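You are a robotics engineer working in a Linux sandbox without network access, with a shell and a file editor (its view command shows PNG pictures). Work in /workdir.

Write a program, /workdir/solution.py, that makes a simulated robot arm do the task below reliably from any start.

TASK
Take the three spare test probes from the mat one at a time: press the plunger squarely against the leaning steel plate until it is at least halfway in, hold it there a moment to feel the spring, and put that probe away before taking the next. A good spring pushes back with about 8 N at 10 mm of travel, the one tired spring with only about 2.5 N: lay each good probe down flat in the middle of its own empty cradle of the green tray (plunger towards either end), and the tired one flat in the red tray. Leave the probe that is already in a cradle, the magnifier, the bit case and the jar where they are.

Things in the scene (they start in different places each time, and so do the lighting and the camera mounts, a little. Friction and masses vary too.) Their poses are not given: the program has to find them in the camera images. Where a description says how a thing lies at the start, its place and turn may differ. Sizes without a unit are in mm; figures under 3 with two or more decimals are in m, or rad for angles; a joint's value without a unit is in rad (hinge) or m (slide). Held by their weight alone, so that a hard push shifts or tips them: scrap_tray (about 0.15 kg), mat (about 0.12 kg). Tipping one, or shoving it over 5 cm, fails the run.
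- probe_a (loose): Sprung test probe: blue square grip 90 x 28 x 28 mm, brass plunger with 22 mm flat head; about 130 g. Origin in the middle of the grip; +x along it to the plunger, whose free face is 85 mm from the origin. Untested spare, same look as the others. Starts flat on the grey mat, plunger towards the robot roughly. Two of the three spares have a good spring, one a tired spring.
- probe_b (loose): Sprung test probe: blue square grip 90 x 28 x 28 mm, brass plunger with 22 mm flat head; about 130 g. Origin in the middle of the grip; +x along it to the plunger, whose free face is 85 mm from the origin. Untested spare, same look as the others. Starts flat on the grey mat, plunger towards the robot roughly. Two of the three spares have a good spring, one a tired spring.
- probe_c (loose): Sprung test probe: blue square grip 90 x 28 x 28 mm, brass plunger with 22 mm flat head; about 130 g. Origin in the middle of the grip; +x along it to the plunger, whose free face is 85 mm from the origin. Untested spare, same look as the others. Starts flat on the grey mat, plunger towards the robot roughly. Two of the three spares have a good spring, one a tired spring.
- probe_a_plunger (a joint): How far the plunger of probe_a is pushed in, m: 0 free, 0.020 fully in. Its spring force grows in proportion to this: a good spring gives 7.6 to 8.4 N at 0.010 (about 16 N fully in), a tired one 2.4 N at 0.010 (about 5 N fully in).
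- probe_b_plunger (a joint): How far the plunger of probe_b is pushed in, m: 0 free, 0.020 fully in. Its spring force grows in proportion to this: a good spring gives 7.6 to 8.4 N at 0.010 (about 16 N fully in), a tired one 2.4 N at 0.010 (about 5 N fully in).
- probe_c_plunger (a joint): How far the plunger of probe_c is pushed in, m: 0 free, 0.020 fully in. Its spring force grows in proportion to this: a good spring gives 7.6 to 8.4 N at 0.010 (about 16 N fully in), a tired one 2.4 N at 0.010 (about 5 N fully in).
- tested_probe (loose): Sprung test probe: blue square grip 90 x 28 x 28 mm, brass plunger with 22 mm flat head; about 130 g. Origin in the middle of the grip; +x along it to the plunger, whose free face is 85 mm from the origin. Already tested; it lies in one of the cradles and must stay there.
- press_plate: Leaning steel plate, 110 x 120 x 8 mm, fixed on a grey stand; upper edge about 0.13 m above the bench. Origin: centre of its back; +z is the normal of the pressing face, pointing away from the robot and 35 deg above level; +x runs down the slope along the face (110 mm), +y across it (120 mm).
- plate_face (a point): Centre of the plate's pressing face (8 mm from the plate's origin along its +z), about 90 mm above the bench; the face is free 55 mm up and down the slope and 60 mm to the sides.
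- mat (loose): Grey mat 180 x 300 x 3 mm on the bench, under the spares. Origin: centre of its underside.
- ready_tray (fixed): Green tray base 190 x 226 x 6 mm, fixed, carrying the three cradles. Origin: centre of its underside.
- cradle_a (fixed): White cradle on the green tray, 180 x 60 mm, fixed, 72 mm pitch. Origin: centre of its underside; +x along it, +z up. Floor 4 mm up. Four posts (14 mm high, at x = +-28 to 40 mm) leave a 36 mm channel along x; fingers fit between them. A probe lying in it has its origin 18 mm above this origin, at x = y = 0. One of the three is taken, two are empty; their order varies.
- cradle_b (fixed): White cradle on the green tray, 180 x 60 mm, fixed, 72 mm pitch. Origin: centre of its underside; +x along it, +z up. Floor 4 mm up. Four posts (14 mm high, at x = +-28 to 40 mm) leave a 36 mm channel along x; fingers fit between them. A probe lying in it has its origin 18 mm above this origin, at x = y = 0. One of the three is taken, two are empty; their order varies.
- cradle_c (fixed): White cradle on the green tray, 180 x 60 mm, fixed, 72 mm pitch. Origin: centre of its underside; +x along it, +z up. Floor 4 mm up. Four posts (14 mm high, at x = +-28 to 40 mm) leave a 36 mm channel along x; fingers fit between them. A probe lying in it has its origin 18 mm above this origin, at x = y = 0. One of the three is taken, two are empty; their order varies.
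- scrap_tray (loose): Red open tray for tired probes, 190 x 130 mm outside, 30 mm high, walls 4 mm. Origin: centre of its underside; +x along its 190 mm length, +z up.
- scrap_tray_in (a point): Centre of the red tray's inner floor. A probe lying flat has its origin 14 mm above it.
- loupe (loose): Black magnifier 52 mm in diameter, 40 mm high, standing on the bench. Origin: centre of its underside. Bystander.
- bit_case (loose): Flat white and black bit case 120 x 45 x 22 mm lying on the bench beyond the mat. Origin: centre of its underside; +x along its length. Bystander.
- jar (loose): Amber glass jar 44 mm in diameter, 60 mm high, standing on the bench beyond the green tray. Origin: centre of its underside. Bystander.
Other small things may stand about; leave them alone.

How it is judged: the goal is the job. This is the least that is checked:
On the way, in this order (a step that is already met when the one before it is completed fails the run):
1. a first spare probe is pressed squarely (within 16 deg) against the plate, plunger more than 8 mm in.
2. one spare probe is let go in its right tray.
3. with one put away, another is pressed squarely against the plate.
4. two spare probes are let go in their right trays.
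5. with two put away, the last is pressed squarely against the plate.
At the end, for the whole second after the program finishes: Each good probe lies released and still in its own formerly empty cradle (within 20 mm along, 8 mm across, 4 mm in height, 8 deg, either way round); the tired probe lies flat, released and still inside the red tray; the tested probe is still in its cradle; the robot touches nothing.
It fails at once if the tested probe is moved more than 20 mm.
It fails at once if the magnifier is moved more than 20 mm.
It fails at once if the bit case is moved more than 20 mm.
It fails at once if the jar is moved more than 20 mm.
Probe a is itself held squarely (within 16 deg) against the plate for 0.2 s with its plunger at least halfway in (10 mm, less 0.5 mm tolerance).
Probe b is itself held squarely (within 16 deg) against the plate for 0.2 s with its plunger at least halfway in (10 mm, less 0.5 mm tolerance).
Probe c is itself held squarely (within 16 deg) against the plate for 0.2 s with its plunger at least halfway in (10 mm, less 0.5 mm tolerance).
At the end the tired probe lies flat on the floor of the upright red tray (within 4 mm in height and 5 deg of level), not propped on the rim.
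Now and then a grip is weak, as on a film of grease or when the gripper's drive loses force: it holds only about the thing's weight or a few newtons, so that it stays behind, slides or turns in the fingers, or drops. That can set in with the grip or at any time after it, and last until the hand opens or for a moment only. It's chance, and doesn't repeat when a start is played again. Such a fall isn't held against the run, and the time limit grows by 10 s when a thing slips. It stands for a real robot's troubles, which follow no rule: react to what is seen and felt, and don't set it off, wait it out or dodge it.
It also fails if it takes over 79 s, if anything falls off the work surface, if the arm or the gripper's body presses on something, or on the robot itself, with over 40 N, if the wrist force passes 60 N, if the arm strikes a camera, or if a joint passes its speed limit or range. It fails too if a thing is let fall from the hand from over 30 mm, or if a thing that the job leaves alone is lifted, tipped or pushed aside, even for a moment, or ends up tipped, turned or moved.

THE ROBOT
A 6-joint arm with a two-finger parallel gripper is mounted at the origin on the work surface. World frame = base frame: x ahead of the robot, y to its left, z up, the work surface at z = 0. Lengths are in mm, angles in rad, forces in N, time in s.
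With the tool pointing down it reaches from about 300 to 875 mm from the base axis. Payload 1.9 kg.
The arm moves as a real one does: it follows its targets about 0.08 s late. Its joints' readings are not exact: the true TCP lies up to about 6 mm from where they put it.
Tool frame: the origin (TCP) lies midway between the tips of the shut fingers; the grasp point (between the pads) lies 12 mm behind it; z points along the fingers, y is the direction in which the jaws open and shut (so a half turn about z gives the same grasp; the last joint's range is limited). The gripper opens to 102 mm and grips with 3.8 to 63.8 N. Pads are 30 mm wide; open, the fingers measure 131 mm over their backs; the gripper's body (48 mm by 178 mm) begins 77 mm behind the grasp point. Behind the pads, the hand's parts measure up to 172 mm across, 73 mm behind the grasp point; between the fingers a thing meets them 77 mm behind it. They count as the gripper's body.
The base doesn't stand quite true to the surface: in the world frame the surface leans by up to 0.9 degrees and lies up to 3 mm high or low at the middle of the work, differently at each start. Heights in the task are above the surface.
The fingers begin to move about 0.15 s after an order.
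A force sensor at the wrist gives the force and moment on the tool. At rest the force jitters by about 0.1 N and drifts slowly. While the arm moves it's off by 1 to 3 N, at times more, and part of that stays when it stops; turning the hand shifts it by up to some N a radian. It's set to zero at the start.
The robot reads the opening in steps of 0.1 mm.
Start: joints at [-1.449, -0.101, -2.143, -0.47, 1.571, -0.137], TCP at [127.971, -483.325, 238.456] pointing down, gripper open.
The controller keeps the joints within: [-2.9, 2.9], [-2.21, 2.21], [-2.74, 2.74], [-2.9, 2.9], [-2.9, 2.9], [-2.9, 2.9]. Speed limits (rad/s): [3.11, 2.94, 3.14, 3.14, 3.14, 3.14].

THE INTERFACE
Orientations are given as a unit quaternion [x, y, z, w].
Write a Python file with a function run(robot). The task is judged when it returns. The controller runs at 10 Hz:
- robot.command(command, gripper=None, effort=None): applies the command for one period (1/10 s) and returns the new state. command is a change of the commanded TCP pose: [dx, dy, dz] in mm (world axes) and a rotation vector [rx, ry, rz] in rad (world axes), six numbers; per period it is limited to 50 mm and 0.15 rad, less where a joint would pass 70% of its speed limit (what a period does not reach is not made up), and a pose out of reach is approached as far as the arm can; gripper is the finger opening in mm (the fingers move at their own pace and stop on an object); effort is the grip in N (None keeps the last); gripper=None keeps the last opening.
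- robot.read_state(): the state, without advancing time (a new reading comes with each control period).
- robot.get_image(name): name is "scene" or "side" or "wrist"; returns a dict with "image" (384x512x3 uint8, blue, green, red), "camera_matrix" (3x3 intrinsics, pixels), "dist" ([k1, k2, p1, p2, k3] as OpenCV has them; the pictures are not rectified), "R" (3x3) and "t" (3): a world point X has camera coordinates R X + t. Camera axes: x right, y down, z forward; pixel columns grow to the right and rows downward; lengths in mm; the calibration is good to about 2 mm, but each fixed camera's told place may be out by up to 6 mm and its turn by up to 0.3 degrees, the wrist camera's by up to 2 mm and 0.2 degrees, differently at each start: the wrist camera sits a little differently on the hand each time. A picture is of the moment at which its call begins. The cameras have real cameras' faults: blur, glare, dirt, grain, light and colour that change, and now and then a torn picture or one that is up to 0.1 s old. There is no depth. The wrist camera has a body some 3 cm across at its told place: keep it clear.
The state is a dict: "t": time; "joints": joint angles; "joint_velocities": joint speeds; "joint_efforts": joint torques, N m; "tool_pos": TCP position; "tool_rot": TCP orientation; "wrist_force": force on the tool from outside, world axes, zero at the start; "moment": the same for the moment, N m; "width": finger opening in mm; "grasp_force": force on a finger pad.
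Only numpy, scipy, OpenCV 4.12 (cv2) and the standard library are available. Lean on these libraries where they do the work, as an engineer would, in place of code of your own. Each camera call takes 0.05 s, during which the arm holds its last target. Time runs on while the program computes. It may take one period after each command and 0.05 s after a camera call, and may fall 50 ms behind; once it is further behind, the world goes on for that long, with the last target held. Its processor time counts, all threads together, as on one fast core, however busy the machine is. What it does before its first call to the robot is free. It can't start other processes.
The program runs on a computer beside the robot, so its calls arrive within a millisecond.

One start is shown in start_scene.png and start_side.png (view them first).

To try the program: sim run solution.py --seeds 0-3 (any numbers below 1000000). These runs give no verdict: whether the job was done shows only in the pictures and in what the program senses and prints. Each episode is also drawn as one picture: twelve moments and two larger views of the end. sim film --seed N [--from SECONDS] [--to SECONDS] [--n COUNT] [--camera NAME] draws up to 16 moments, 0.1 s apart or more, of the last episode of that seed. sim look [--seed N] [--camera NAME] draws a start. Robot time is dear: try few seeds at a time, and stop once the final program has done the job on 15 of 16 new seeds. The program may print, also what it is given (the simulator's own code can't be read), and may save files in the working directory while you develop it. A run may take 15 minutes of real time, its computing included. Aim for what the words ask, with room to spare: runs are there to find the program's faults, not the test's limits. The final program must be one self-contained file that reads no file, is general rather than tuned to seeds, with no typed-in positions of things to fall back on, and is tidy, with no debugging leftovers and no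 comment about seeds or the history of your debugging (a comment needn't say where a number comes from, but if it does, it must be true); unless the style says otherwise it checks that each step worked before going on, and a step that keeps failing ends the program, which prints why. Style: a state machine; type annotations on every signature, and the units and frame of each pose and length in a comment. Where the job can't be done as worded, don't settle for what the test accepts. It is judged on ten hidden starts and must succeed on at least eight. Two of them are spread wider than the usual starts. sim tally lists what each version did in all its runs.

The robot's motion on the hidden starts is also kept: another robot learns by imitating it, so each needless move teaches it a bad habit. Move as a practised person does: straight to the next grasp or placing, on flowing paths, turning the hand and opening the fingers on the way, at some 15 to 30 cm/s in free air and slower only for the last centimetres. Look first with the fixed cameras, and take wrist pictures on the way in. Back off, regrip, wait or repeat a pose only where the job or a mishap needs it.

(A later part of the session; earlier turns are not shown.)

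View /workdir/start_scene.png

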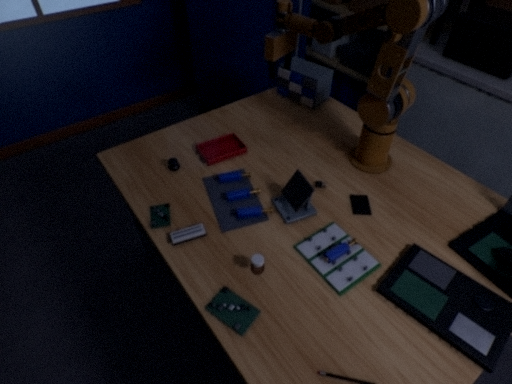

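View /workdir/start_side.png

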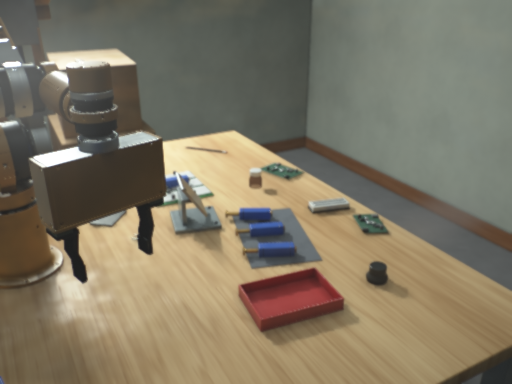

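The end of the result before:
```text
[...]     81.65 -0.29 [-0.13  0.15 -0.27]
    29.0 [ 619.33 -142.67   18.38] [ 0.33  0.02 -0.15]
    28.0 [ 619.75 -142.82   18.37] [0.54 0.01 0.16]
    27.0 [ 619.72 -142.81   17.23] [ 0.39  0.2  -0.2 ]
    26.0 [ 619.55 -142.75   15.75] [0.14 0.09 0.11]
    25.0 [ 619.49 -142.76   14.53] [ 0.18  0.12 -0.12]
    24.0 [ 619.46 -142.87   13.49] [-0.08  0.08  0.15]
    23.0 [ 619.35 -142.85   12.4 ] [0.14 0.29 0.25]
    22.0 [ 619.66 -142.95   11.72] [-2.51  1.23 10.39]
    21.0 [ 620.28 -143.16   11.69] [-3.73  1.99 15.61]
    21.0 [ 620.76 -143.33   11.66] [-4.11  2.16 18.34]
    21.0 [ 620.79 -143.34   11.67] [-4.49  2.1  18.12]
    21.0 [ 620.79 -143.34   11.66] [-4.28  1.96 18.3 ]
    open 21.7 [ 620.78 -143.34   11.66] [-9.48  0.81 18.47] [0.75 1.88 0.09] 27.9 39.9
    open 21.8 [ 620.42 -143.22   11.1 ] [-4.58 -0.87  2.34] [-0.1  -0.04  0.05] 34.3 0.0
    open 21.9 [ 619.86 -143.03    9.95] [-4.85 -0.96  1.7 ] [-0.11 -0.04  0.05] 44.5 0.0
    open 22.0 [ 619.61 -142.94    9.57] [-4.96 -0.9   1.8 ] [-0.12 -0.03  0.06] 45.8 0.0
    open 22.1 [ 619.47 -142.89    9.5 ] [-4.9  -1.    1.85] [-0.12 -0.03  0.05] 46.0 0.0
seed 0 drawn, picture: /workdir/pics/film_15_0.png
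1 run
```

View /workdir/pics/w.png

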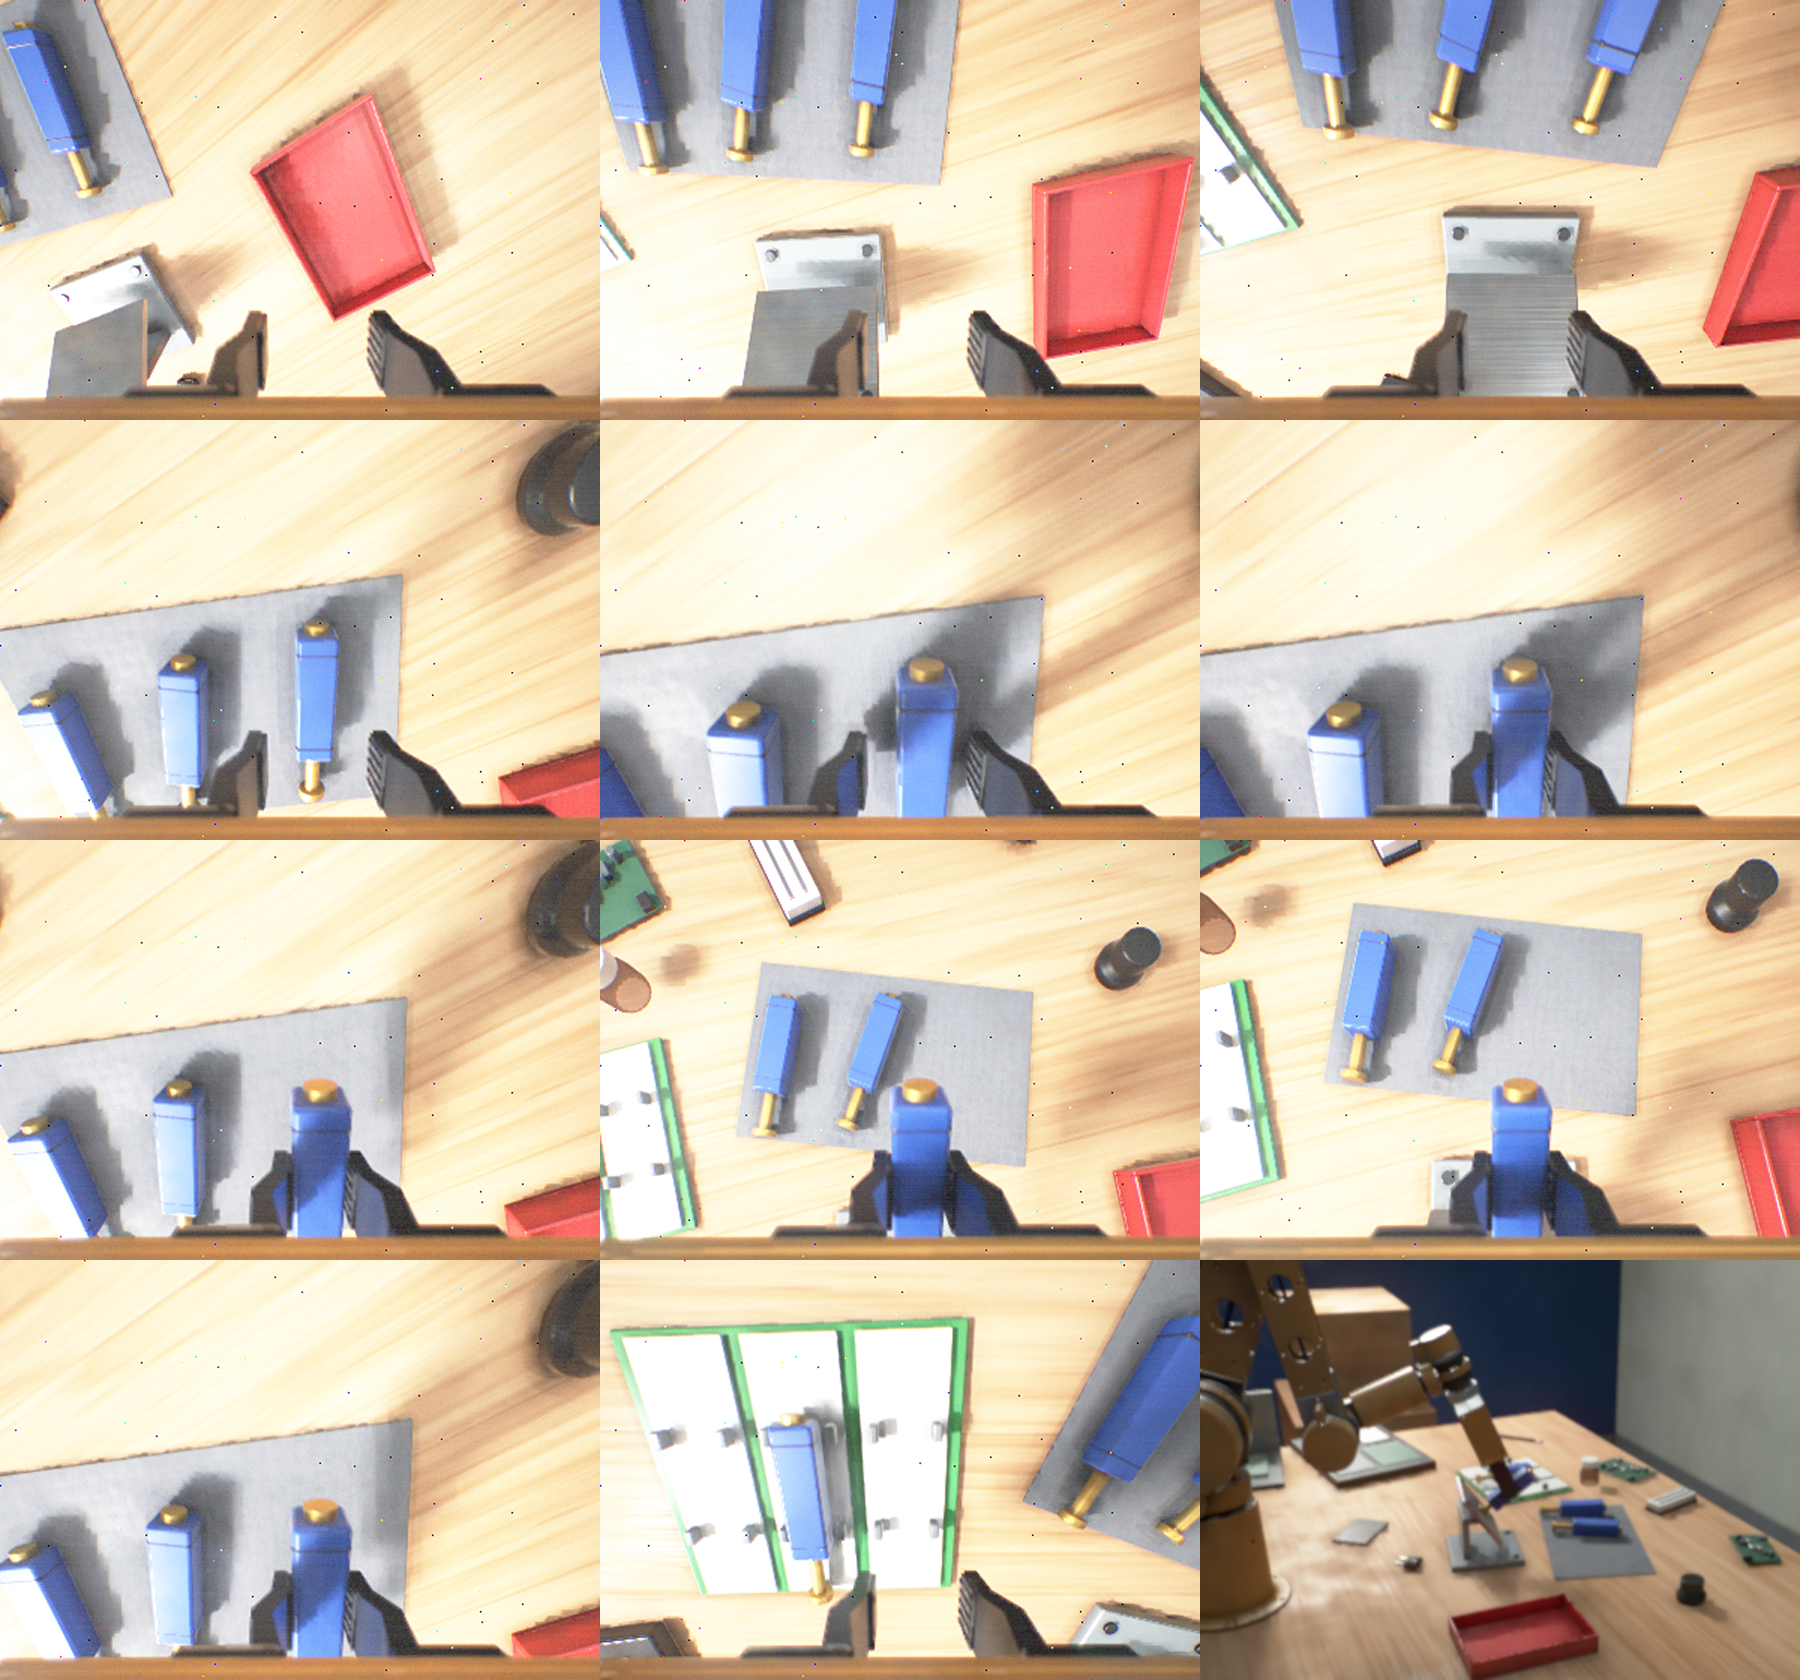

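```bash
cd /workdir; python3 - <<'E'
import pickle,cv2,numpy as np
np.set_printoptions(precision=1,suppress=True)
log,pics=pickle.load(open('data/e0.pkl','rb'))
a=cv2.resize(pics[0][1]['wrist']['image'][150:270,70:210],None,fx=6,fy=6,interpolation=cv2.INTER_CUBIC)
b=cv2.resize(pics[2][1]['wrist']['image'][130:270,200:340],None,fx=6,fy=6,interpolation=cv2.INTER_CUBIC)[:720]
c=cv2.resize(pics[8][1]['wrist']['image'][140:260,200:340],None,fx=6,fy=6,interpolation=cv2.INTER_CUBIC)
d=cv2.resize(pics[3][1]['wrist']['image'][120:265,160:330],(840,720),interpolation=cv2.INTER_CUBIC)
cv2.imwrite('pics/w.png',np.vstack([np.hstack([a,b]),np.hstack([c,d])]))
E
```

View /workdir/pics/w.png

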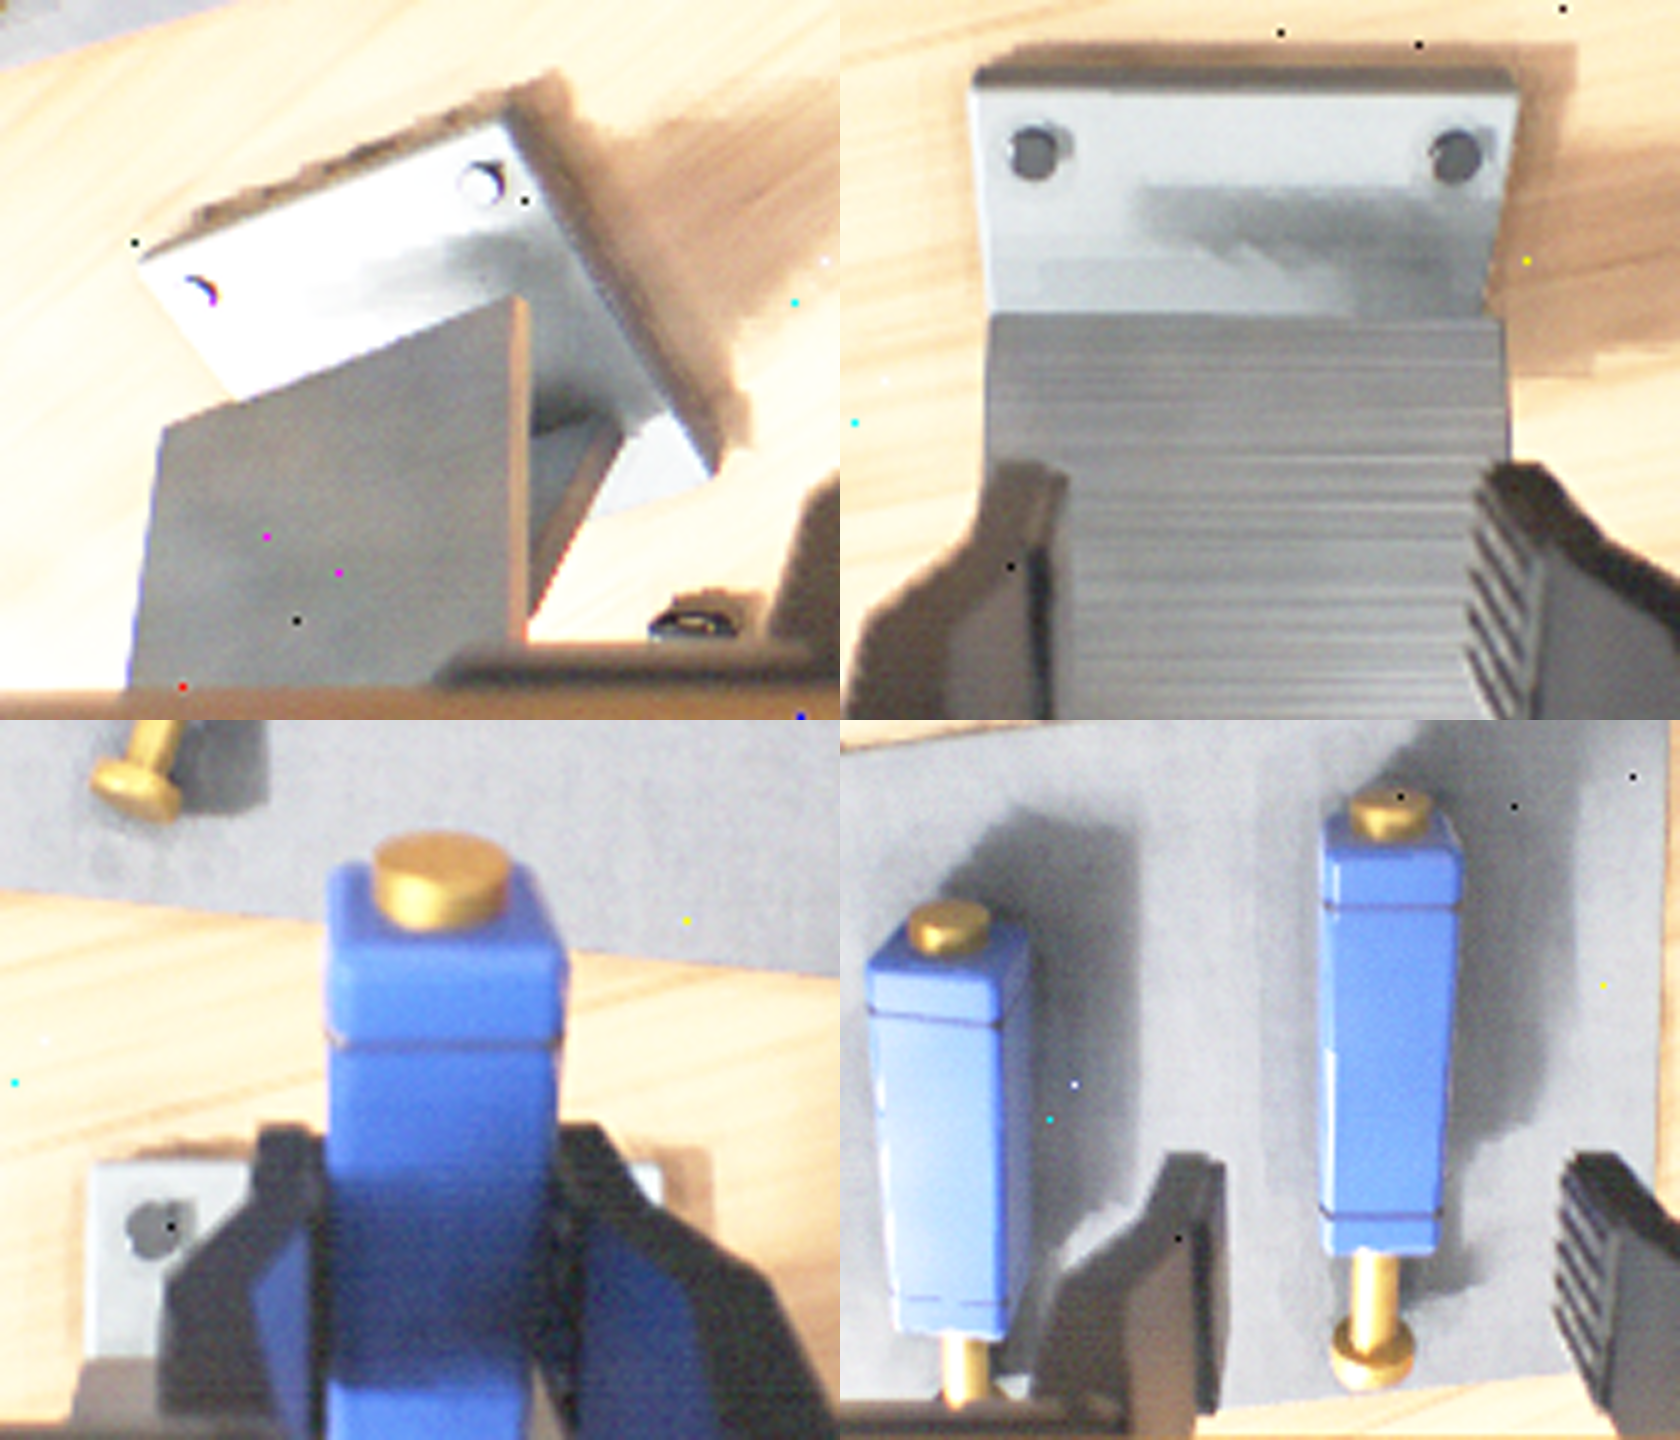

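```bash
cd /workdir; cat > dev/part1.py <<'E'
"""Test three sprung probes against a leaning plate and sort them into their trays.

Units are mm, rad, s and N.  A Pose is [x, y, z, yaw, tilt], in the world frame unless a comment
says otherwise: its frame is turned by yaw about the vertical, then its x axis is raised by tilt.

  hand   origin at the grasp point, x towards the wrist camera, y along the jaws, z up the fingers
  probe  origin in the middle of the grip, x from the plunger to the tail
  plate  origin on the bench below the centre of the face, x level and out of the face
  trays  origin in the centre of the underside, x along the cradles or the red tray's length
"""
from __future__ import annotations

import itertools
from dataclasses import dataclass, field
from enum import Enum, auto
from typing import Any, Callable, Sequence

import cv2
import numpy as np
from scipy.ndimage import minimum_filter1d
from scipy.spatial.transform import Rotation

cv2.setNumThreads(1)

Array = np.ndarray
Pose = np.ndarray

# ---------------------------------------------------------------------------------- geometry

UP = np.array([0.0, 0.0, 1.0])      # world
PLATE_TILT = np.radians(35.0)       # rad, the face's normal above level
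FACE_HEIGHT = 90.0                  # mm, centre of the face above the bench
TIP = 85.0                          # mm, probe origin to the plunger's free face
HALF_GRIP = 14.0                    # mm, probe origin above whatever it lies on
MAT_TOP = 3.0                       # mm above the bench
CRADLE_FLOOR = 10.0                 # mm above the bench
SCRAP_FLOOR = 4.0                   # mm above the bench
CRADLE_Y = (-72.0, 0.0, 72.0)       # mm, green tray frame
TCP_BELOW_GRASP = 12.0              # mm along the fingers


def make_pose(xyz: Sequence[float], yaw: float = 0.0, tilt: float = 0.0) -> Pose:
    return np.array([*xyz, yaw, tilt], float)


def axes(pose: Pose) -> Array:
    """Rotation matrix whose columns are the pose's axes; takes a stack of poses too."""
    cy, sy = np.cos(pose[..., 3]), np.sin(pose[..., 3])
    ct, st = np.cos(pose[..., 4]), np.sin(pose[..., 4])
    rows = [cy * ct, -sy, -cy * st, sy * ct, cy, -sy * st, st, 0.0 * st, ct]
    return np.stack(rows, -1).reshape(pose.shape[:-1] + (3, 3))


def to_world(pose: Pose, points: Array) -> Array:
    """Points (N x 3, mm) from the pose's frame into its parent's; takes a stack of poses too."""
    return points @ np.swapaxes(axes(pose), -1, -2) + pose[..., None, :3]


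def to_local(pose: Pose, points: Array) -> Array:
    """Points (mm) from the parent frame into the pose's."""
    return (points - pose[:3]) @ axes(pose)


def compose(pose: Pose, local: Pose) -> Pose:
    """A pose given in another's frame; exact unless the outer tilts and the inner is yawed."""
    return make_pose(pose[:3] + axes(pose) @ local[:3], *(pose[3:] + local[3:]))


def moved(pose: Pose, shift: Array) -> Pose:
    """The pose shifted by a vector (mm, parent frame)."""
    return make_pose(pose[:3] + shift, *pose[3:])


def wrap(angle: Array | float, period: float = 2 * np.pi) -> Array | float:
    return (angle + period / 2) % period - period / 2


@dataclass
class Box:
    pose: Pose                  # its centre, in the frame of whatever it belongs to
    half: Array                 # mm, half sizes

    def placed(self, owner: Pose) -> Box:
        return Box(compose(owner, self.pose), self.half)

    def distance(self, points: Array) -> Array:
        """Signed distance (mm) of points from the box's surface."""
        beyond = np.abs(to_local(self.pose, points)) - self.half
        return np.linalg.norm(np.maximum(beyond, 0), axis=-1) + np.minimum(beyond.max(-1), 0)

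    def hides(self, eye: Array, points: Array) -> Array:
        """Which points lie behind the box, seen from eye."""
        start = to_local(self.pose, eye)
        ray = to_local(self.pose, points) - start + 1e-9
        a, b = (-self.half - start) / ray, (self.half - start) / ray
        enter, leave = np.minimum(a, b).max(-1), np.maximum(a, b).min(-1)
        return (enter < leave) & (enter < 1) & (leave > 0)

    def edges(self, spacing: float) -> Array:
        """Samples along the edges, N x 4 x 3: point, tangent and the two faces' normals."""
        unit, samples = np.eye(3), []
        for along in range(3):
            i, j = (along + 1) % 3, (along + 2) % 3
            count = int(round(2 * self.half[along] / spacing))
            for si, sj, k in itertools.product((-1, 1), (-1, 1), range(count)):
                point = (si * unit[i] + sj * unit[j] + ((2 * k + 1) / count - 1) * unit[along])
                samples.append([point * self.half, unit[along], si * unit[i], sj * unit[j]])
        result = np.array(samples) @ axes(self.pose).T
        result[:, 0] += self.pose[:3]
        return result


def box(centre: Sequence[float], size: Sequence[float], tilt: float = 0.0) -> Box:
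    return Box(make_pose(centre, 0.0, tilt), np.array(size, float) / 2)


def hand_boxes(width: float) -> list[Box]:
    """The gripper's body and fingers (hand frame) at a finger opening of width mm."""
    parts = [box((0, 0, 115), (52, 178, 84))]
    for side in (-1, 1):
        parts.append(box((0, side * (width / 2 + 7), 9), (30, 14, 42)))
        parts.append(box((0, side * (width / 2 + 15), 52), (30, 30, 44)))
    return parts


# ---------------------------------------------------------------------------------- shapes

class Edge(Enum):
    """How an edge shows in a picture."""
    COLOURED = auto()       # outline of a part that has the shape's colour
    PLAIN = auto()          # outline of a part that stands on the shape's colour
    FOOT = auto()           # inside corner where a plain part meets the shape's colour
    CREASE = auto()         # any change of brightness or colour


class Shape:
    """Edge model of a thing, in the thing's own frame (mm)."""

    def __init__(self, colour: Array, parts: Sequence[tuple[Array, Edge]],
                 solids: Sequence[Box], rounding: float = 0.0) -> None:
        self.colour = np.array(colour, np.float32).reshape(-1, 3)   # weights on blue, green, red
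        samples = np.concatenate([edges for edges, _ in parts])
        self.points, self.tangents, self.face_a, self.face_b = samples.transpose(1, 0, 2)
        self.kind = np.concatenate([np.full(len(edges), kind.value) for edges, kind in parts])
        self.solids = list(solids)
        self.rounding = rounding    # mm, radius by which the COLOURED outline is swollen

    def visible(self, eye: Array) -> tuple[Array, Array]:
        """Indices of the samples seen from eye, and for each a direction out of the colour."""
        sight = eye - self.points
        a, b = (sight * self.face_a).sum(1) > 0, (sight * self.face_b).sum(1) > 0
        foot = self.kind == Edge.FOOT.value
        seen = np.where(foot, a & b, np.where(self.kind == Edge.CREASE.value, a | b, a ^ b))
        near = self.points + (self.face_a + self.face_b) * (self.rounding + 0.2)
        for solid in self.solids:
            seen &= foot | ~solid.hides(eye, near)
        outward = self.face_a + self.face_b
        outward[self.kind == Edge.PLAIN.value] *= -1
        outward[foot] = (self.face_a - self.face_b)[foot]
        return np.flatnonzero(seen), outward[seen]


BLUE = np.array([1.0, -0.3, -0.7])      # weights on blue, green and red that bring out a colour
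GREEN = np.array([-0.3, 1.0, -0.7])
RED = np.array([0.2, -1.0, 0.8])
STEEL = np.array([[0.25, 0.35, 0.25], [1.2, 0.0, -1.2]])

PROBE_SOLIDS = [box((0, 0, 0), (90, 28, 28)), box((-65, 0, 0), (40, 22, 22)),
                box((48, 0, 0), (6, 16, 16))]


def probe_shape() -> Shape:
    radial = np.array([[0, np.cos(a), np.sin(a)] for a in np.linspace(0, 2 * np.pi, 25)[:-1]])
    along = np.tile([1.0, 0, 0], (len(radial), 1))
    cap_foot = np.stack([45 * along + 8 * radial, np.cross(along, radial), along, radial], 1)
    core = box((0, 0, 0), (85, 23, 23))
    shaft = box((-65, 0, 0), (40, 12, 12))
    return Shape(BLUE, [(core.edges(4), Edge.COLOURED), (cap_foot, Edge.FOOT)],
                 [shaft, PROBE_SOLIDS[2]], rounding=2.5)


def plate_shape() -> Shape:
    normal = axes(make_pose((0, 0, 0), 0, PLATE_TILT))[:, 0]
    plate = box(FACE_HEIGHT * UP - 4 * normal, (8, 120, 110), PLATE_TILT)
    base = box((BX, 0, BH / 2), (BL, BW, BH))
    post = box((-35, 0, 50), (16, 80, 80))
    return Shape(STEEL, [(plate.edges(10), Edge.CREASE), (base.edges(14), Edge.CREASE)],
                 [plate, base, post])


def ready_shape() -> Shape:
    floors = [box((0, y, 8), (180, 60, 4)) for y in CRADLE_Y]
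    parts = [(floor.edges(12), Edge.PLAIN) for floor in floors]
    return Shape(GREEN, parts + [(box((0, 0, 3), (190, 226, 6)).edges(12), Edge.COLOURED)], [])


def scrap_shape() -> Shape:
    hull = box((0, 0, 15), (190, 130, 30))
    return Shape(RED, [(hull.edges(10), Edge.COLOURED)], [hull])

BX,BH,BL,BW=0,12,130,130
PROBE, PLATE, READY, SCRAP = probe_shape(), plate_shape(), ready_shape(), scrap_shape()


# ---------------------------------------------------------------------------------- vision

@dataclass
class View:
    """A rectified picture; rot and shift take points (mm) of its reference frame to the camera's."""
    image: Array
    matrix: Array
    rot: Array
    shift: Array
    doubt: float                                        # mm, how far off the camera may be
    screens: list[Box] = field(default_factory=list)    # what stands in the way

    @property
    def eye(self) -> Array:
        return -self.rot.T @ self.shift

    def project(self, points: Array) -> Array:
        """Pixel coordinates of points; those behind the camera land far outside the picture."""
        rays = points @ (self.matrix @ self.rot).T + self.matrix @ self.shift
        return rays[..., :2] / np.maximum(rays[..., 2:], 1e-3)

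    def sample(self, image: Array, pixels: Array) -> Array:
        """Values of an image of this view at an M x N x 2 array of pixels; 0 outside it."""
        return cv2.remap(image, np.clip(pixels, -9, 9999).astype(np.float32), None, cv2.INTER_LINEAR)

    def shows(self, points: Array) -> Array:
        pixels = self.project(points)
        seen = ((pixels > 6) & (pixels < np.array(self.image.shape[1::-1]) - 7)).all(-1)
        eye = self.eye
        for screen in self.screens:
            seen &= ~screen.hides(eye, points)
        return seen


def make_view(shots: Sequence[dict[str, Any]], doubt: float) -> View:
    """Average shots from one place, clean them up and scale them to a common brightness."""
    shot = shots[-1]
    matrix, dist = np.array(shot["camera_matrix"], float), np.array(shot["dist"], float)
    image = sum(cv2.medianBlur(s["image"], 3).astype(np.float32) for s in shots)
    if dist.any():
        image = cv2.undistort(image, matrix, dist)
    image = cv2.GaussianBlur(image, (0, 0), 0.7)
    image /= np.percentile(image[::6, ::6], 85) + 1e-3
    return View(image, matrix, np.array(shot["R"], float), np.array(shot["t"], float), doubt)


@dataclass
class Thing:
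    shape: Shape
    pose: Pose
    spread: Array               # 5 x 5 covariance of the pose (mm, rad)

    def solids(self) -> list[Box]:
        solids = PROBE_SOLIDS if self.shape is PROBE else self.shape.solids
        return [solid.placed(self.pose) for solid in solids]


def spread(xy: float, z: float, yaw: float, tilt: float = 1e-4) -> Array:
    """Pose covariance from standard deviations (mm, rad)."""
    return np.diag(np.square([xy, xy, z, yaw, tilt]))


def edge_samples(view: View, shape: Shape, pose: Pose, screened: bool = True) -> tuple[Array, Array]:
    """Indices of the shape's samples that the view shows, and their edge normals in the picture."""
    index, outward = shape.visible(to_local(pose, view.eye))
    local = shape.points[index]
    world = to_world(pose, np.stack([local, local + shape.tangents[index], local + outward]))
    pixel, ahead, outside = view.project(world)
    normal = (ahead - pixel)[:, ::-1] * [1, -1]
    normal /= np.linalg.norm(normal, axis=1, keepdims=True) + 1e-9
    normal *= np.where(((outside - pixel) * normal).sum(1) < 0, -1, 1)[:, None]
    keep = view.shows(world[0]) if screened else slice(None)
    return index[keep], normal[keep]


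def fit_edges(view: View, thing: Thing) -> tuple[Thing, float]:
    """Kalman update of a thing's pose from its edges in a view.

    Returns the updated thing and the share of the visible edge samples that agree with it.
    """
    shape, pose = thing.shape, thing.pose.copy()
    prior = thing.spread + spread(view.doubt, view.doubt, view.doubt / 400, 0.0)
    prior_info = np.zeros((6, 6))       # the sixth unknown is the outline's blooming, in pixels
    prior_info[:5, :5], prior_info[5, 5] = np.linalg.inv(prior), 1 / 0.4 ** 2
    nudges = np.diag([0.1, 0.1, 0.1, 1e-3, 1e-3])
    posterior, bloom, share = prior, 0.0, 0.0
    for widest in (12, 6, 3, 3):
        index, normal = edge_samples(view, shape, pose)
        if len(index) < 16:
            return thing, 0.0
        world = to_world(np.vstack([pose, pose + nudges]), shape.points[index])
        pixels = view.project(world)
        jacobian = ((pixels[1:] - pixels[0]) * normal).sum(-1).T / np.diag(nudges)
        signed = shape.kind[index] != Edge.CREASE.value
        depth = world[0] @ view.rot[2] + view.shift[2]
        swell = (shape.kind[index] == Edge.COLOURED.value) * shape.rounding * view.matrix[1, 1] / depth
        reach = np.sqrt(((jacobian @ posterior) * jacobian).sum(1)) * 2 + widest / 4 + 1
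        reach = np.minimum(reach, widest)

        steps = np.arange(-widest - 2, widest + 3)
        lines = pixels[0][:, None] + normal[:, None] * (steps + (swell + bloom * signed)[:, None])[..., None]
        profile = view.sample(view.image, lines) @ shape.colour.T
        drop = profile[:, :-2] - profile[:, 2:]
        contrast = np.where(signed[:, None], drop[..., 0], np.linalg.norm(drop, axis=-1))
        middle = contrast[:, 1:-1]
        peaks = (middle >= contrast[:, :-2]) & (middle > contrast[:, 2:]) & (middle > 0.015)
        merit = peaks * np.sqrt(np.abs(middle)) * np.exp(-0.5 * (steps[2:-2] / reach[:, None]) ** 2)
        best, rows = merit.argmax(1), np.arange(len(index))
        left, top, right = (contrast[rows, best + k] for k in range(3))
        found = peaks[rows, best]
        if found.sum() < 12:
            return thing, 0.0
        offset = steps[2:-2][best] + found * 0.5 * (left - right) / np.minimum(left + right - 2 * top, -1e-6)
        weight = found * np.clip(top / np.median(top[found]), 0.0, 1.0)

        jacobian = np.column_stack([jacobian, signed])
        state, step = np.append(pose - thing.pose, bloom), np.zeros(6)
        for scale in (widest / 2, widest / 4, widest / 6):
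            robust = weight / (1 + ((offset - jacobian @ step) / scale) ** 2)
            info = prior_info + (jacobian.T * robust) @ jacobian
            step = np.linalg.solve(info, jacobian.T @ (robust * offset) - prior_info @ state)
        pose, bloom = pose + step[:5], bloom + step[5]
        posterior = np.linalg.inv(info)[:5, :5]
        share = float(np.mean(found & (np.abs(offset - jacobian @ step) < 1.0)))
    gain = thing.spread @ prior_info[:5, :5]
    return Thing(shape, thing.pose + gain @ (pose - thing.pose),
                 thing.spread - gain @ (prior - posterior) @ gain.T), share


def track(view: View, thing: Thing) -> bool:
    """Refine a thing's pose in place if the view shows it well."""
    fitted, share = fit_edges(view, thing)
    if share > 0.55:
        thing.pose, thing.spread = fitted.pose, fitted.spread
    return share > 0.55


CELL = 4.0      # mm, pitch of the bench map
BENCH = np.stack(np.meshgrid(np.arange(150, 950, CELL), np.arange(-720, 720, CELL)), -1)   # world xy
IN_REACH = np.abs(np.linalg.norm(BENCH, axis=-1) - 590) < 310


def colour_map(view: View, colour: Array, height: float) -> Array:
    """How strongly each bench cell shows a colour, were it at height mm; 0 outside the picture."""
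    pixels = view.project(np.dstack([BENCH, np.full(BENCH.shape[:2], height)]))
    image = view.sample(view.image, pixels)
    return (image @ colour.astype(np.float32)) / (image @ np.ones(3, np.float32) + 0.25)


def match_pattern(bench_map: Array, rectangles: Sequence[tuple[float, float, float, float]],
                  yaws: Array, count: int) -> list[tuple[Pose, float]]:
    """The best places on a bench map for a pattern of rectangles, with their contrast.

    Each rectangle is (centre y, length, width, value) in the pattern's frame (mm), painted in turn.
    """
    size = int(np.hypot(*rectangles[0][1:3]) / 2 / CELL) + 1
    gx, gy = np.meshgrid(*[np.arange(-size, size + 1) * CELL] * 2)
    scores = []
    for yaw in yaws:
        x, y = gx * np.cos(yaw) + gy * np.sin(yaw), gy * np.cos(yaw) - gx * np.sin(yaw)
        pattern = np.zeros(x.shape, np.float32)
        for centre, length, width, value in rectangles:
            pattern[(np.abs(x) <= length / 2) & (np.abs(y - centre) <= width / 2)] = value
        pattern /= np.where(pattern > 0, (pattern > 0).sum(), (pattern < 0).sum())
        scores.append(cv2.filter2D(bench_map, -1, pattern))
    best = np.max(scores, 0) * IN_REACH
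    found = []
    for _ in range(count):
        cell = np.unravel_index(best.argmax(), best.shape)
        yaw = yaws[np.argmax([score[cell] for score in scores])]
        found.append((make_pose((*BENCH[cell], 0), yaw), float(best[cell])))
        x, y, _ = to_local(found[-1][0], np.dstack([BENCH, best * 0])).transpose(2, 0, 1)
        best[(np.abs(x) < rectangles[0][1] * 0.7) & (np.abs(y) < rectangles[0][2] * 0.55)] = 0
    return found


def settle(views: Sequence[View], shape: Shape, pose: Pose) -> tuple[Thing, float]:
    """Fit a roughly placed shape to the views in turn; returns it with the best view's agreement."""
    thing, best = Thing(shape, pose, spread(10, 3, 0.1)), 0.0
    for view in views:
        fitted, share = fit_edges(view, thing)
        if share > 0.55:
            thing = fitted
        best = max(best, share)
    return thing, best


def find_probes(views: Sequence[View], count: int) -> list[Thing]:
    """Up to count probes lying in view, plungers taken to point to the robot's side."""
    height = MAT_TOP + HALF_GRIP
    blue = sum(colour_map(view, BLUE, height + 4) for view in views)
    matches = match_pattern(blue, [(0, 126, 76, -1), (0, 90, 34, 1)],
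                            np.radians(np.arange(-90, 90, 15)), count)
    if DEBUG: print([round(m[1],2) for m in matches])
    return [settle(views, PROBE, moved(pose, height * UP))[0]
            for pose, contrast in matches if contrast > 0.04]


def find_ready_tray(views: Sequence[View]) -> Thing | None:
    green = np.clip(colour_map(views[0], GREEN, 8.0), -0.02, 0.08)
    pattern = [(0, 230, 266, -1), (0, 192, 228, 1)] + [(y, 180, 60, -1) for y in CRADLE_Y]
    (pose, c), = match_pattern(green, pattern, np.radians(np.arange(-48, 49, 6)), 1)
    tray, share = settle(views, READY, pose)
    if DEBUG: print('ready',c,share)
    return tray if share > 0.55 else None


def find_scrap_tray(views: Sequence[View]) -> Thing | None:
    red = sum(colour_map(view, RED, 15.0) for view in views)
    (pose, c), = match_pattern(red, [(0, 250, 200, -1), (0, 195, 145, 1)],
                               np.radians(np.arange(-90, 90, 15)), 1)
    tray, share = settle(views, SCRAP, pose)
    if DEBUG: print('scrap',c,share)
    return tray if share > 0.55 else None


def find_plate(views: Sequence[View], others: Sequence[Thing]) -> Thing | None:
    """Try the plate's edges all over the free bench, facing away from the robot, in the first view."""
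    view = views[0]
    smooth = cv2.GaussianBlur(np.sqrt(np.maximum(view.image, 0) + 0.02) @ PLATE.colour.T, (0, 0), 1.3)
    gx, gy = cv2.Sobel(smooth, -1, 1, 0, scale=1 / 8), cv2.Sobel(smooth, -1, 0, 1, scale=1 / 8)
    doubled = np.dstack([(gx * gx - gy * gy).sum(-1), 2 * (gx * gy).sum(-1)])
    doubled /= (gx * gx + gy * gy).sum(-1, keepdims=True) + 0.015 ** 2

    cells = BENCH[::2, ::2][IN_REACH[::2, ::2]]
    cells = np.column_stack([cells, np.zeros(len(cells))])
    redness = view.sample(view.image, view.project(cells + FACE_HEIGHT * UP)[None])[0]
    wood = np.median(redness[:, 0] / (redness[:, 2] + 0.02))
    keep = (redness[:, 0] + 0.03) / (redness[:, 2] + 0.03) > wood + 0.1
    keep &= (np.linalg.norm(cells, axis=1) < 700) & (np.abs(cells[:, 1]) < cells[:, 0])
    for other in others:
        keep &= np.linalg.norm(cells[:, :2] - other.pose[:2], axis=1) > 90
    cells = cells[keep]
    if not len(cells):
        return None

    poses, scores = [], []
    for yaw in np.radians(np.arange(-42, 43, 7)):
        index, normal = edge_samples(view, PLATE, make_pose(np.median(cells, 0), yaw), screened=False)
        outline = to_world(make_pose((0, 0, 0), yaw), PLATE.points[index[::2]])
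        nx, ny = normal[::2].T
        seen = view.sample(doubled, view.project((cells[:, None] + outline).astype(np.float32)))
        score = (seen[..., 0] * (nx * nx - ny * ny) + seen[..., 1] * 2 * nx * ny).mean(1)
        poses.append(make_pose(cells[score.argmax()], yaw))
        scores.append(score.max())
    plate, share = settle(views, PLATE, poses[int(np.argmax(scores))])
    if DEBUG: print('plate',len(cells),np.round(scores,2),share)
    return plate if share > 0.55 else None

DEBUG=True
E
cat > dev/tv.py <<'E'
import sys,pickle,time; sys.path.insert(0,'dev')
from part1 import *
np.set_printoptions(precision=2,suppress=True,linewidth=170)
def hand_of(s):
    R=Rotation.from_quat(s['tool_rot']).as_matrix();x=R[:,0]
    return make_pose(s['tool_pos']-12*R[:,2],np.arctan2(x[1],x[0]),np.arcsin(x[2]))
def draw(v,things,z=3):
    im=cv2.resize(np.clip(v.image*190,0,255).astype('u1'),None,fx=z,fy=z,interpolation=cv2.INTER_CUBIC)
    for t in things:
        if t is None: continue
        i,n=edge_samples(v,t.shape,t.pose);W=to_world(t.pose,t.shape.points[i])
        sw=(t.shape.kind[i]==1)*t.shape.rounding*v.matrix[1,1]/(W@v.rot[2]+v.shift[2])
        for p in v.project(W)+n*sw[:,None]: cv2.circle(im,tuple(((p+.5)*z-.5).round().astype(int).tolist()),1,(0,255,255) if t.shape is not PLATE else (0,255,0),-1)
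    return im
def survey(d):
    vs=[make_view(d['scene'],5),make_view(d['side'][:1],5)];h=hand_of(d['state'])
    for v in vs: v.screens=[b.placed(h) for b in hand_boxes(102)]
    T=[time.process_time()];pr=find_probes(vs,4);T+=[time.process_time()];r=find_ready_tray(vs);T+=[time.process_time()];s=find_scrap_tray(vs);T+=[time.process_time()]
    p=find_plate(vs,[t for t in pr+[r,s] if t]);T+=[time.process_time()];print(np.diff(T),p and p.pose)
    return vs,pr+[r,s,p]
if __name__=='__main__':
    ims=[]
    for k in range(12):
        d=pickle.load(open(f'data/g{k}.pkl','rb'));print('--',k)
        vs,th=survey(d)
        ims.append(draw(vs[0],th,2)[200:660,300:860])
    cv2.imwrite('pics/t.png',np.vstack([np.hstack(ims[i*3:i*3+3]) for i in range(4)]))
E
OMP_NUM_THREADS=1 python3 dev/tv.py
```

View /workdir/pics/t.png

```text
-- 0
[0.36, 0.34, 0.34, 0.24]
ready 0.03739597648382187 0.8578947368421053
scrap 0.4754558205604553 1.0
plate 457 [0.19 0.27 0.41 0.59 0.66 0.59 0.48 0.35 0.23 0.16 0.17 0.19 0.17] 0.7952755905511811
[0.23 0.18 0.13 0.14] [419.03 -26.58   0.52  -0.24   0.  ]
-- 1
[0.62, 0.62, 0.5, 0.48]
ready 0.05272030085325241 0.7631578947368421
scrap 0.6137213706970215 1.0
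plate 734 [0.17 0.2  0.21 0.22 0.28 0.42 0.61 0.73 0.81 0.73 0.59 0.47 0.36] 0.8632478632478633
[0.22 0.18 0.14 0.17] [422.53  63.73  -1.14   0.23  -0.  ]
-- 2
[0.5, 0.38, 0.34, 0.26]
ready 0.027058130130171776 0.7526315789473684
scrap 0.5592312812805176 1.0
plate 303 [0.22 0.27 0.36 0.54 0.67 0.61 0.5  0.39 0.26 0.21 0.22 0.24 0.26] 0.8625
[0.21 0.17 0.14 0.12] [411.02  37.43  -0.44  -0.2    0.  ]
-- 3
[0.59, 0.53, 0.49, 0.42]
ready 0.04949416220188141 0.8789473684210526
scrap 0.45996156334877014 1.0
plate 532 [0.22 0.25 0.31 0.36 0.4  0.56 0.68 0.72 0.6  0.45 0.34 0.26 0.24] 0.6949152542372882
[0.21 0.17 0.14 0.15] [426.67 -44.59   0.47   0.1    0.  ]
-- 4
[0.53, 0.42, 0.41, 0.29]
ready 0.04269962012767792 0.8842105263157894
scrap 0.48909851908683777 0.8857142857142857
plate 760 [0.28 0.32 0.39 0.55 0.67 0.59 0.44 0.34 0.29 0.27 0.26 0.23 0.24] 0.6638655462184874
[0.21 0.17 0.13 0.17] [438.53  44.43   0.76  -0.22   0.  ]
-- 5
[0.42, 0.35, 0.31, 0.29]
ready 0.02117013745009899 0.7578947368421053
scrap 0.5688793659210205 0.9857142857142858
plate 487 [0.19 0.21 0.23 0.3  0.44 0.55 0.67 0.66 0.54 0.4  0.31 0.25 0.2 ] 0.7203389830508474
[0.21 0.17 0.14 0.14] [407.2   -8.02   0.54   0.03   0.  ]
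-- 6
[0.76, 0.65, 0.65, 0.63]
ready 0.048689104616642 0.8368421052631579
scrap 0.3372948169708252 0.9857142857142858
plate 1626 [0.25 0.28 0.37 0.48 0.58 0.6  0.54 0.44 0.4  0.3  0.24 0.27 0.29] 0.7380952380952381
[0.21 0.17 0.13 0.27] [432.19 -27.37   0.56  -0.12   0.  ]
-- 7
[0.35, 0.34, 0.32, 0.29]
ready 0.03956175595521927 0.8263157894736842
scrap 0.5000628232955933 1.0
plate 531 [0.16 0.21 0.2  0.21 0.32 0.48 0.65 0.72 0.66 0.52 0.4  0.33 0.24] 0.8547008547008547
[0.24 0.18 0.14 0.15] [390.32 135.14  -1.66   0.14   0.  ]
-- 8
[0.43, 0.39, 0.37, 0.27]
ready 0.045313235372304916 0.8894736842105263
scrap 0.47669142484664917 1.0
plate 422 [0.23 0.24 0.21 0.36 0.55 0.69 0.7  0.59 0.45 0.32 0.25 0.19 0.19] 0.9081632653061225
[0.22 0.17 0.14 0.14] [425.42  77.64   1.4   -0.04   0.  ]
-- 9
[0.34, 0.34, 0.32, 0.14]
ready 0.03892047330737114 0.8894736842105263
scrap 0.4180085062980652 1.0
plate 448 [0.22 0.24 0.26 0.23 0.3  0.43 0.59 0.67 0.63 0.49 0.44 0.43 0.38] 0.7033898305084746
[0.21 0.18 0.14 0.14] [451.07  55.77  -0.79   0.15  -0.  ]
-- 10
[0.53, 0.45, 0.44, 0.37]
ready 0.04240933805704117 0.8368421052631579
scrap 0.5485478043556213 1.0
plate 462 [0.23 0.3  0.45 0.52 0.62 0.62 0.51 0.41 0.31 0.25 0.2  0.2  0.18] 0.7777777777777778
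[0.25 0.18 0.15 0.17] [421.28 -85.38   0.35  -0.18  -0.  ]
-- 11
[0.62, 0.58, 0.56, 0.55]
ready 0.047093767672777176 0.7210526315789474
scrap 0.3555052876472473 0.9714285714285714
plate 724 [0.25 0.37 0.54 0.69 0.7  0.58 0.45 0.37 0.34 0.26 0.31 0.29 0.28] 0.6440677966101694
[0.26 0.21 0.16 0.2 ] [459.95  38.39  -0.2   -0.25   0.  ]
```

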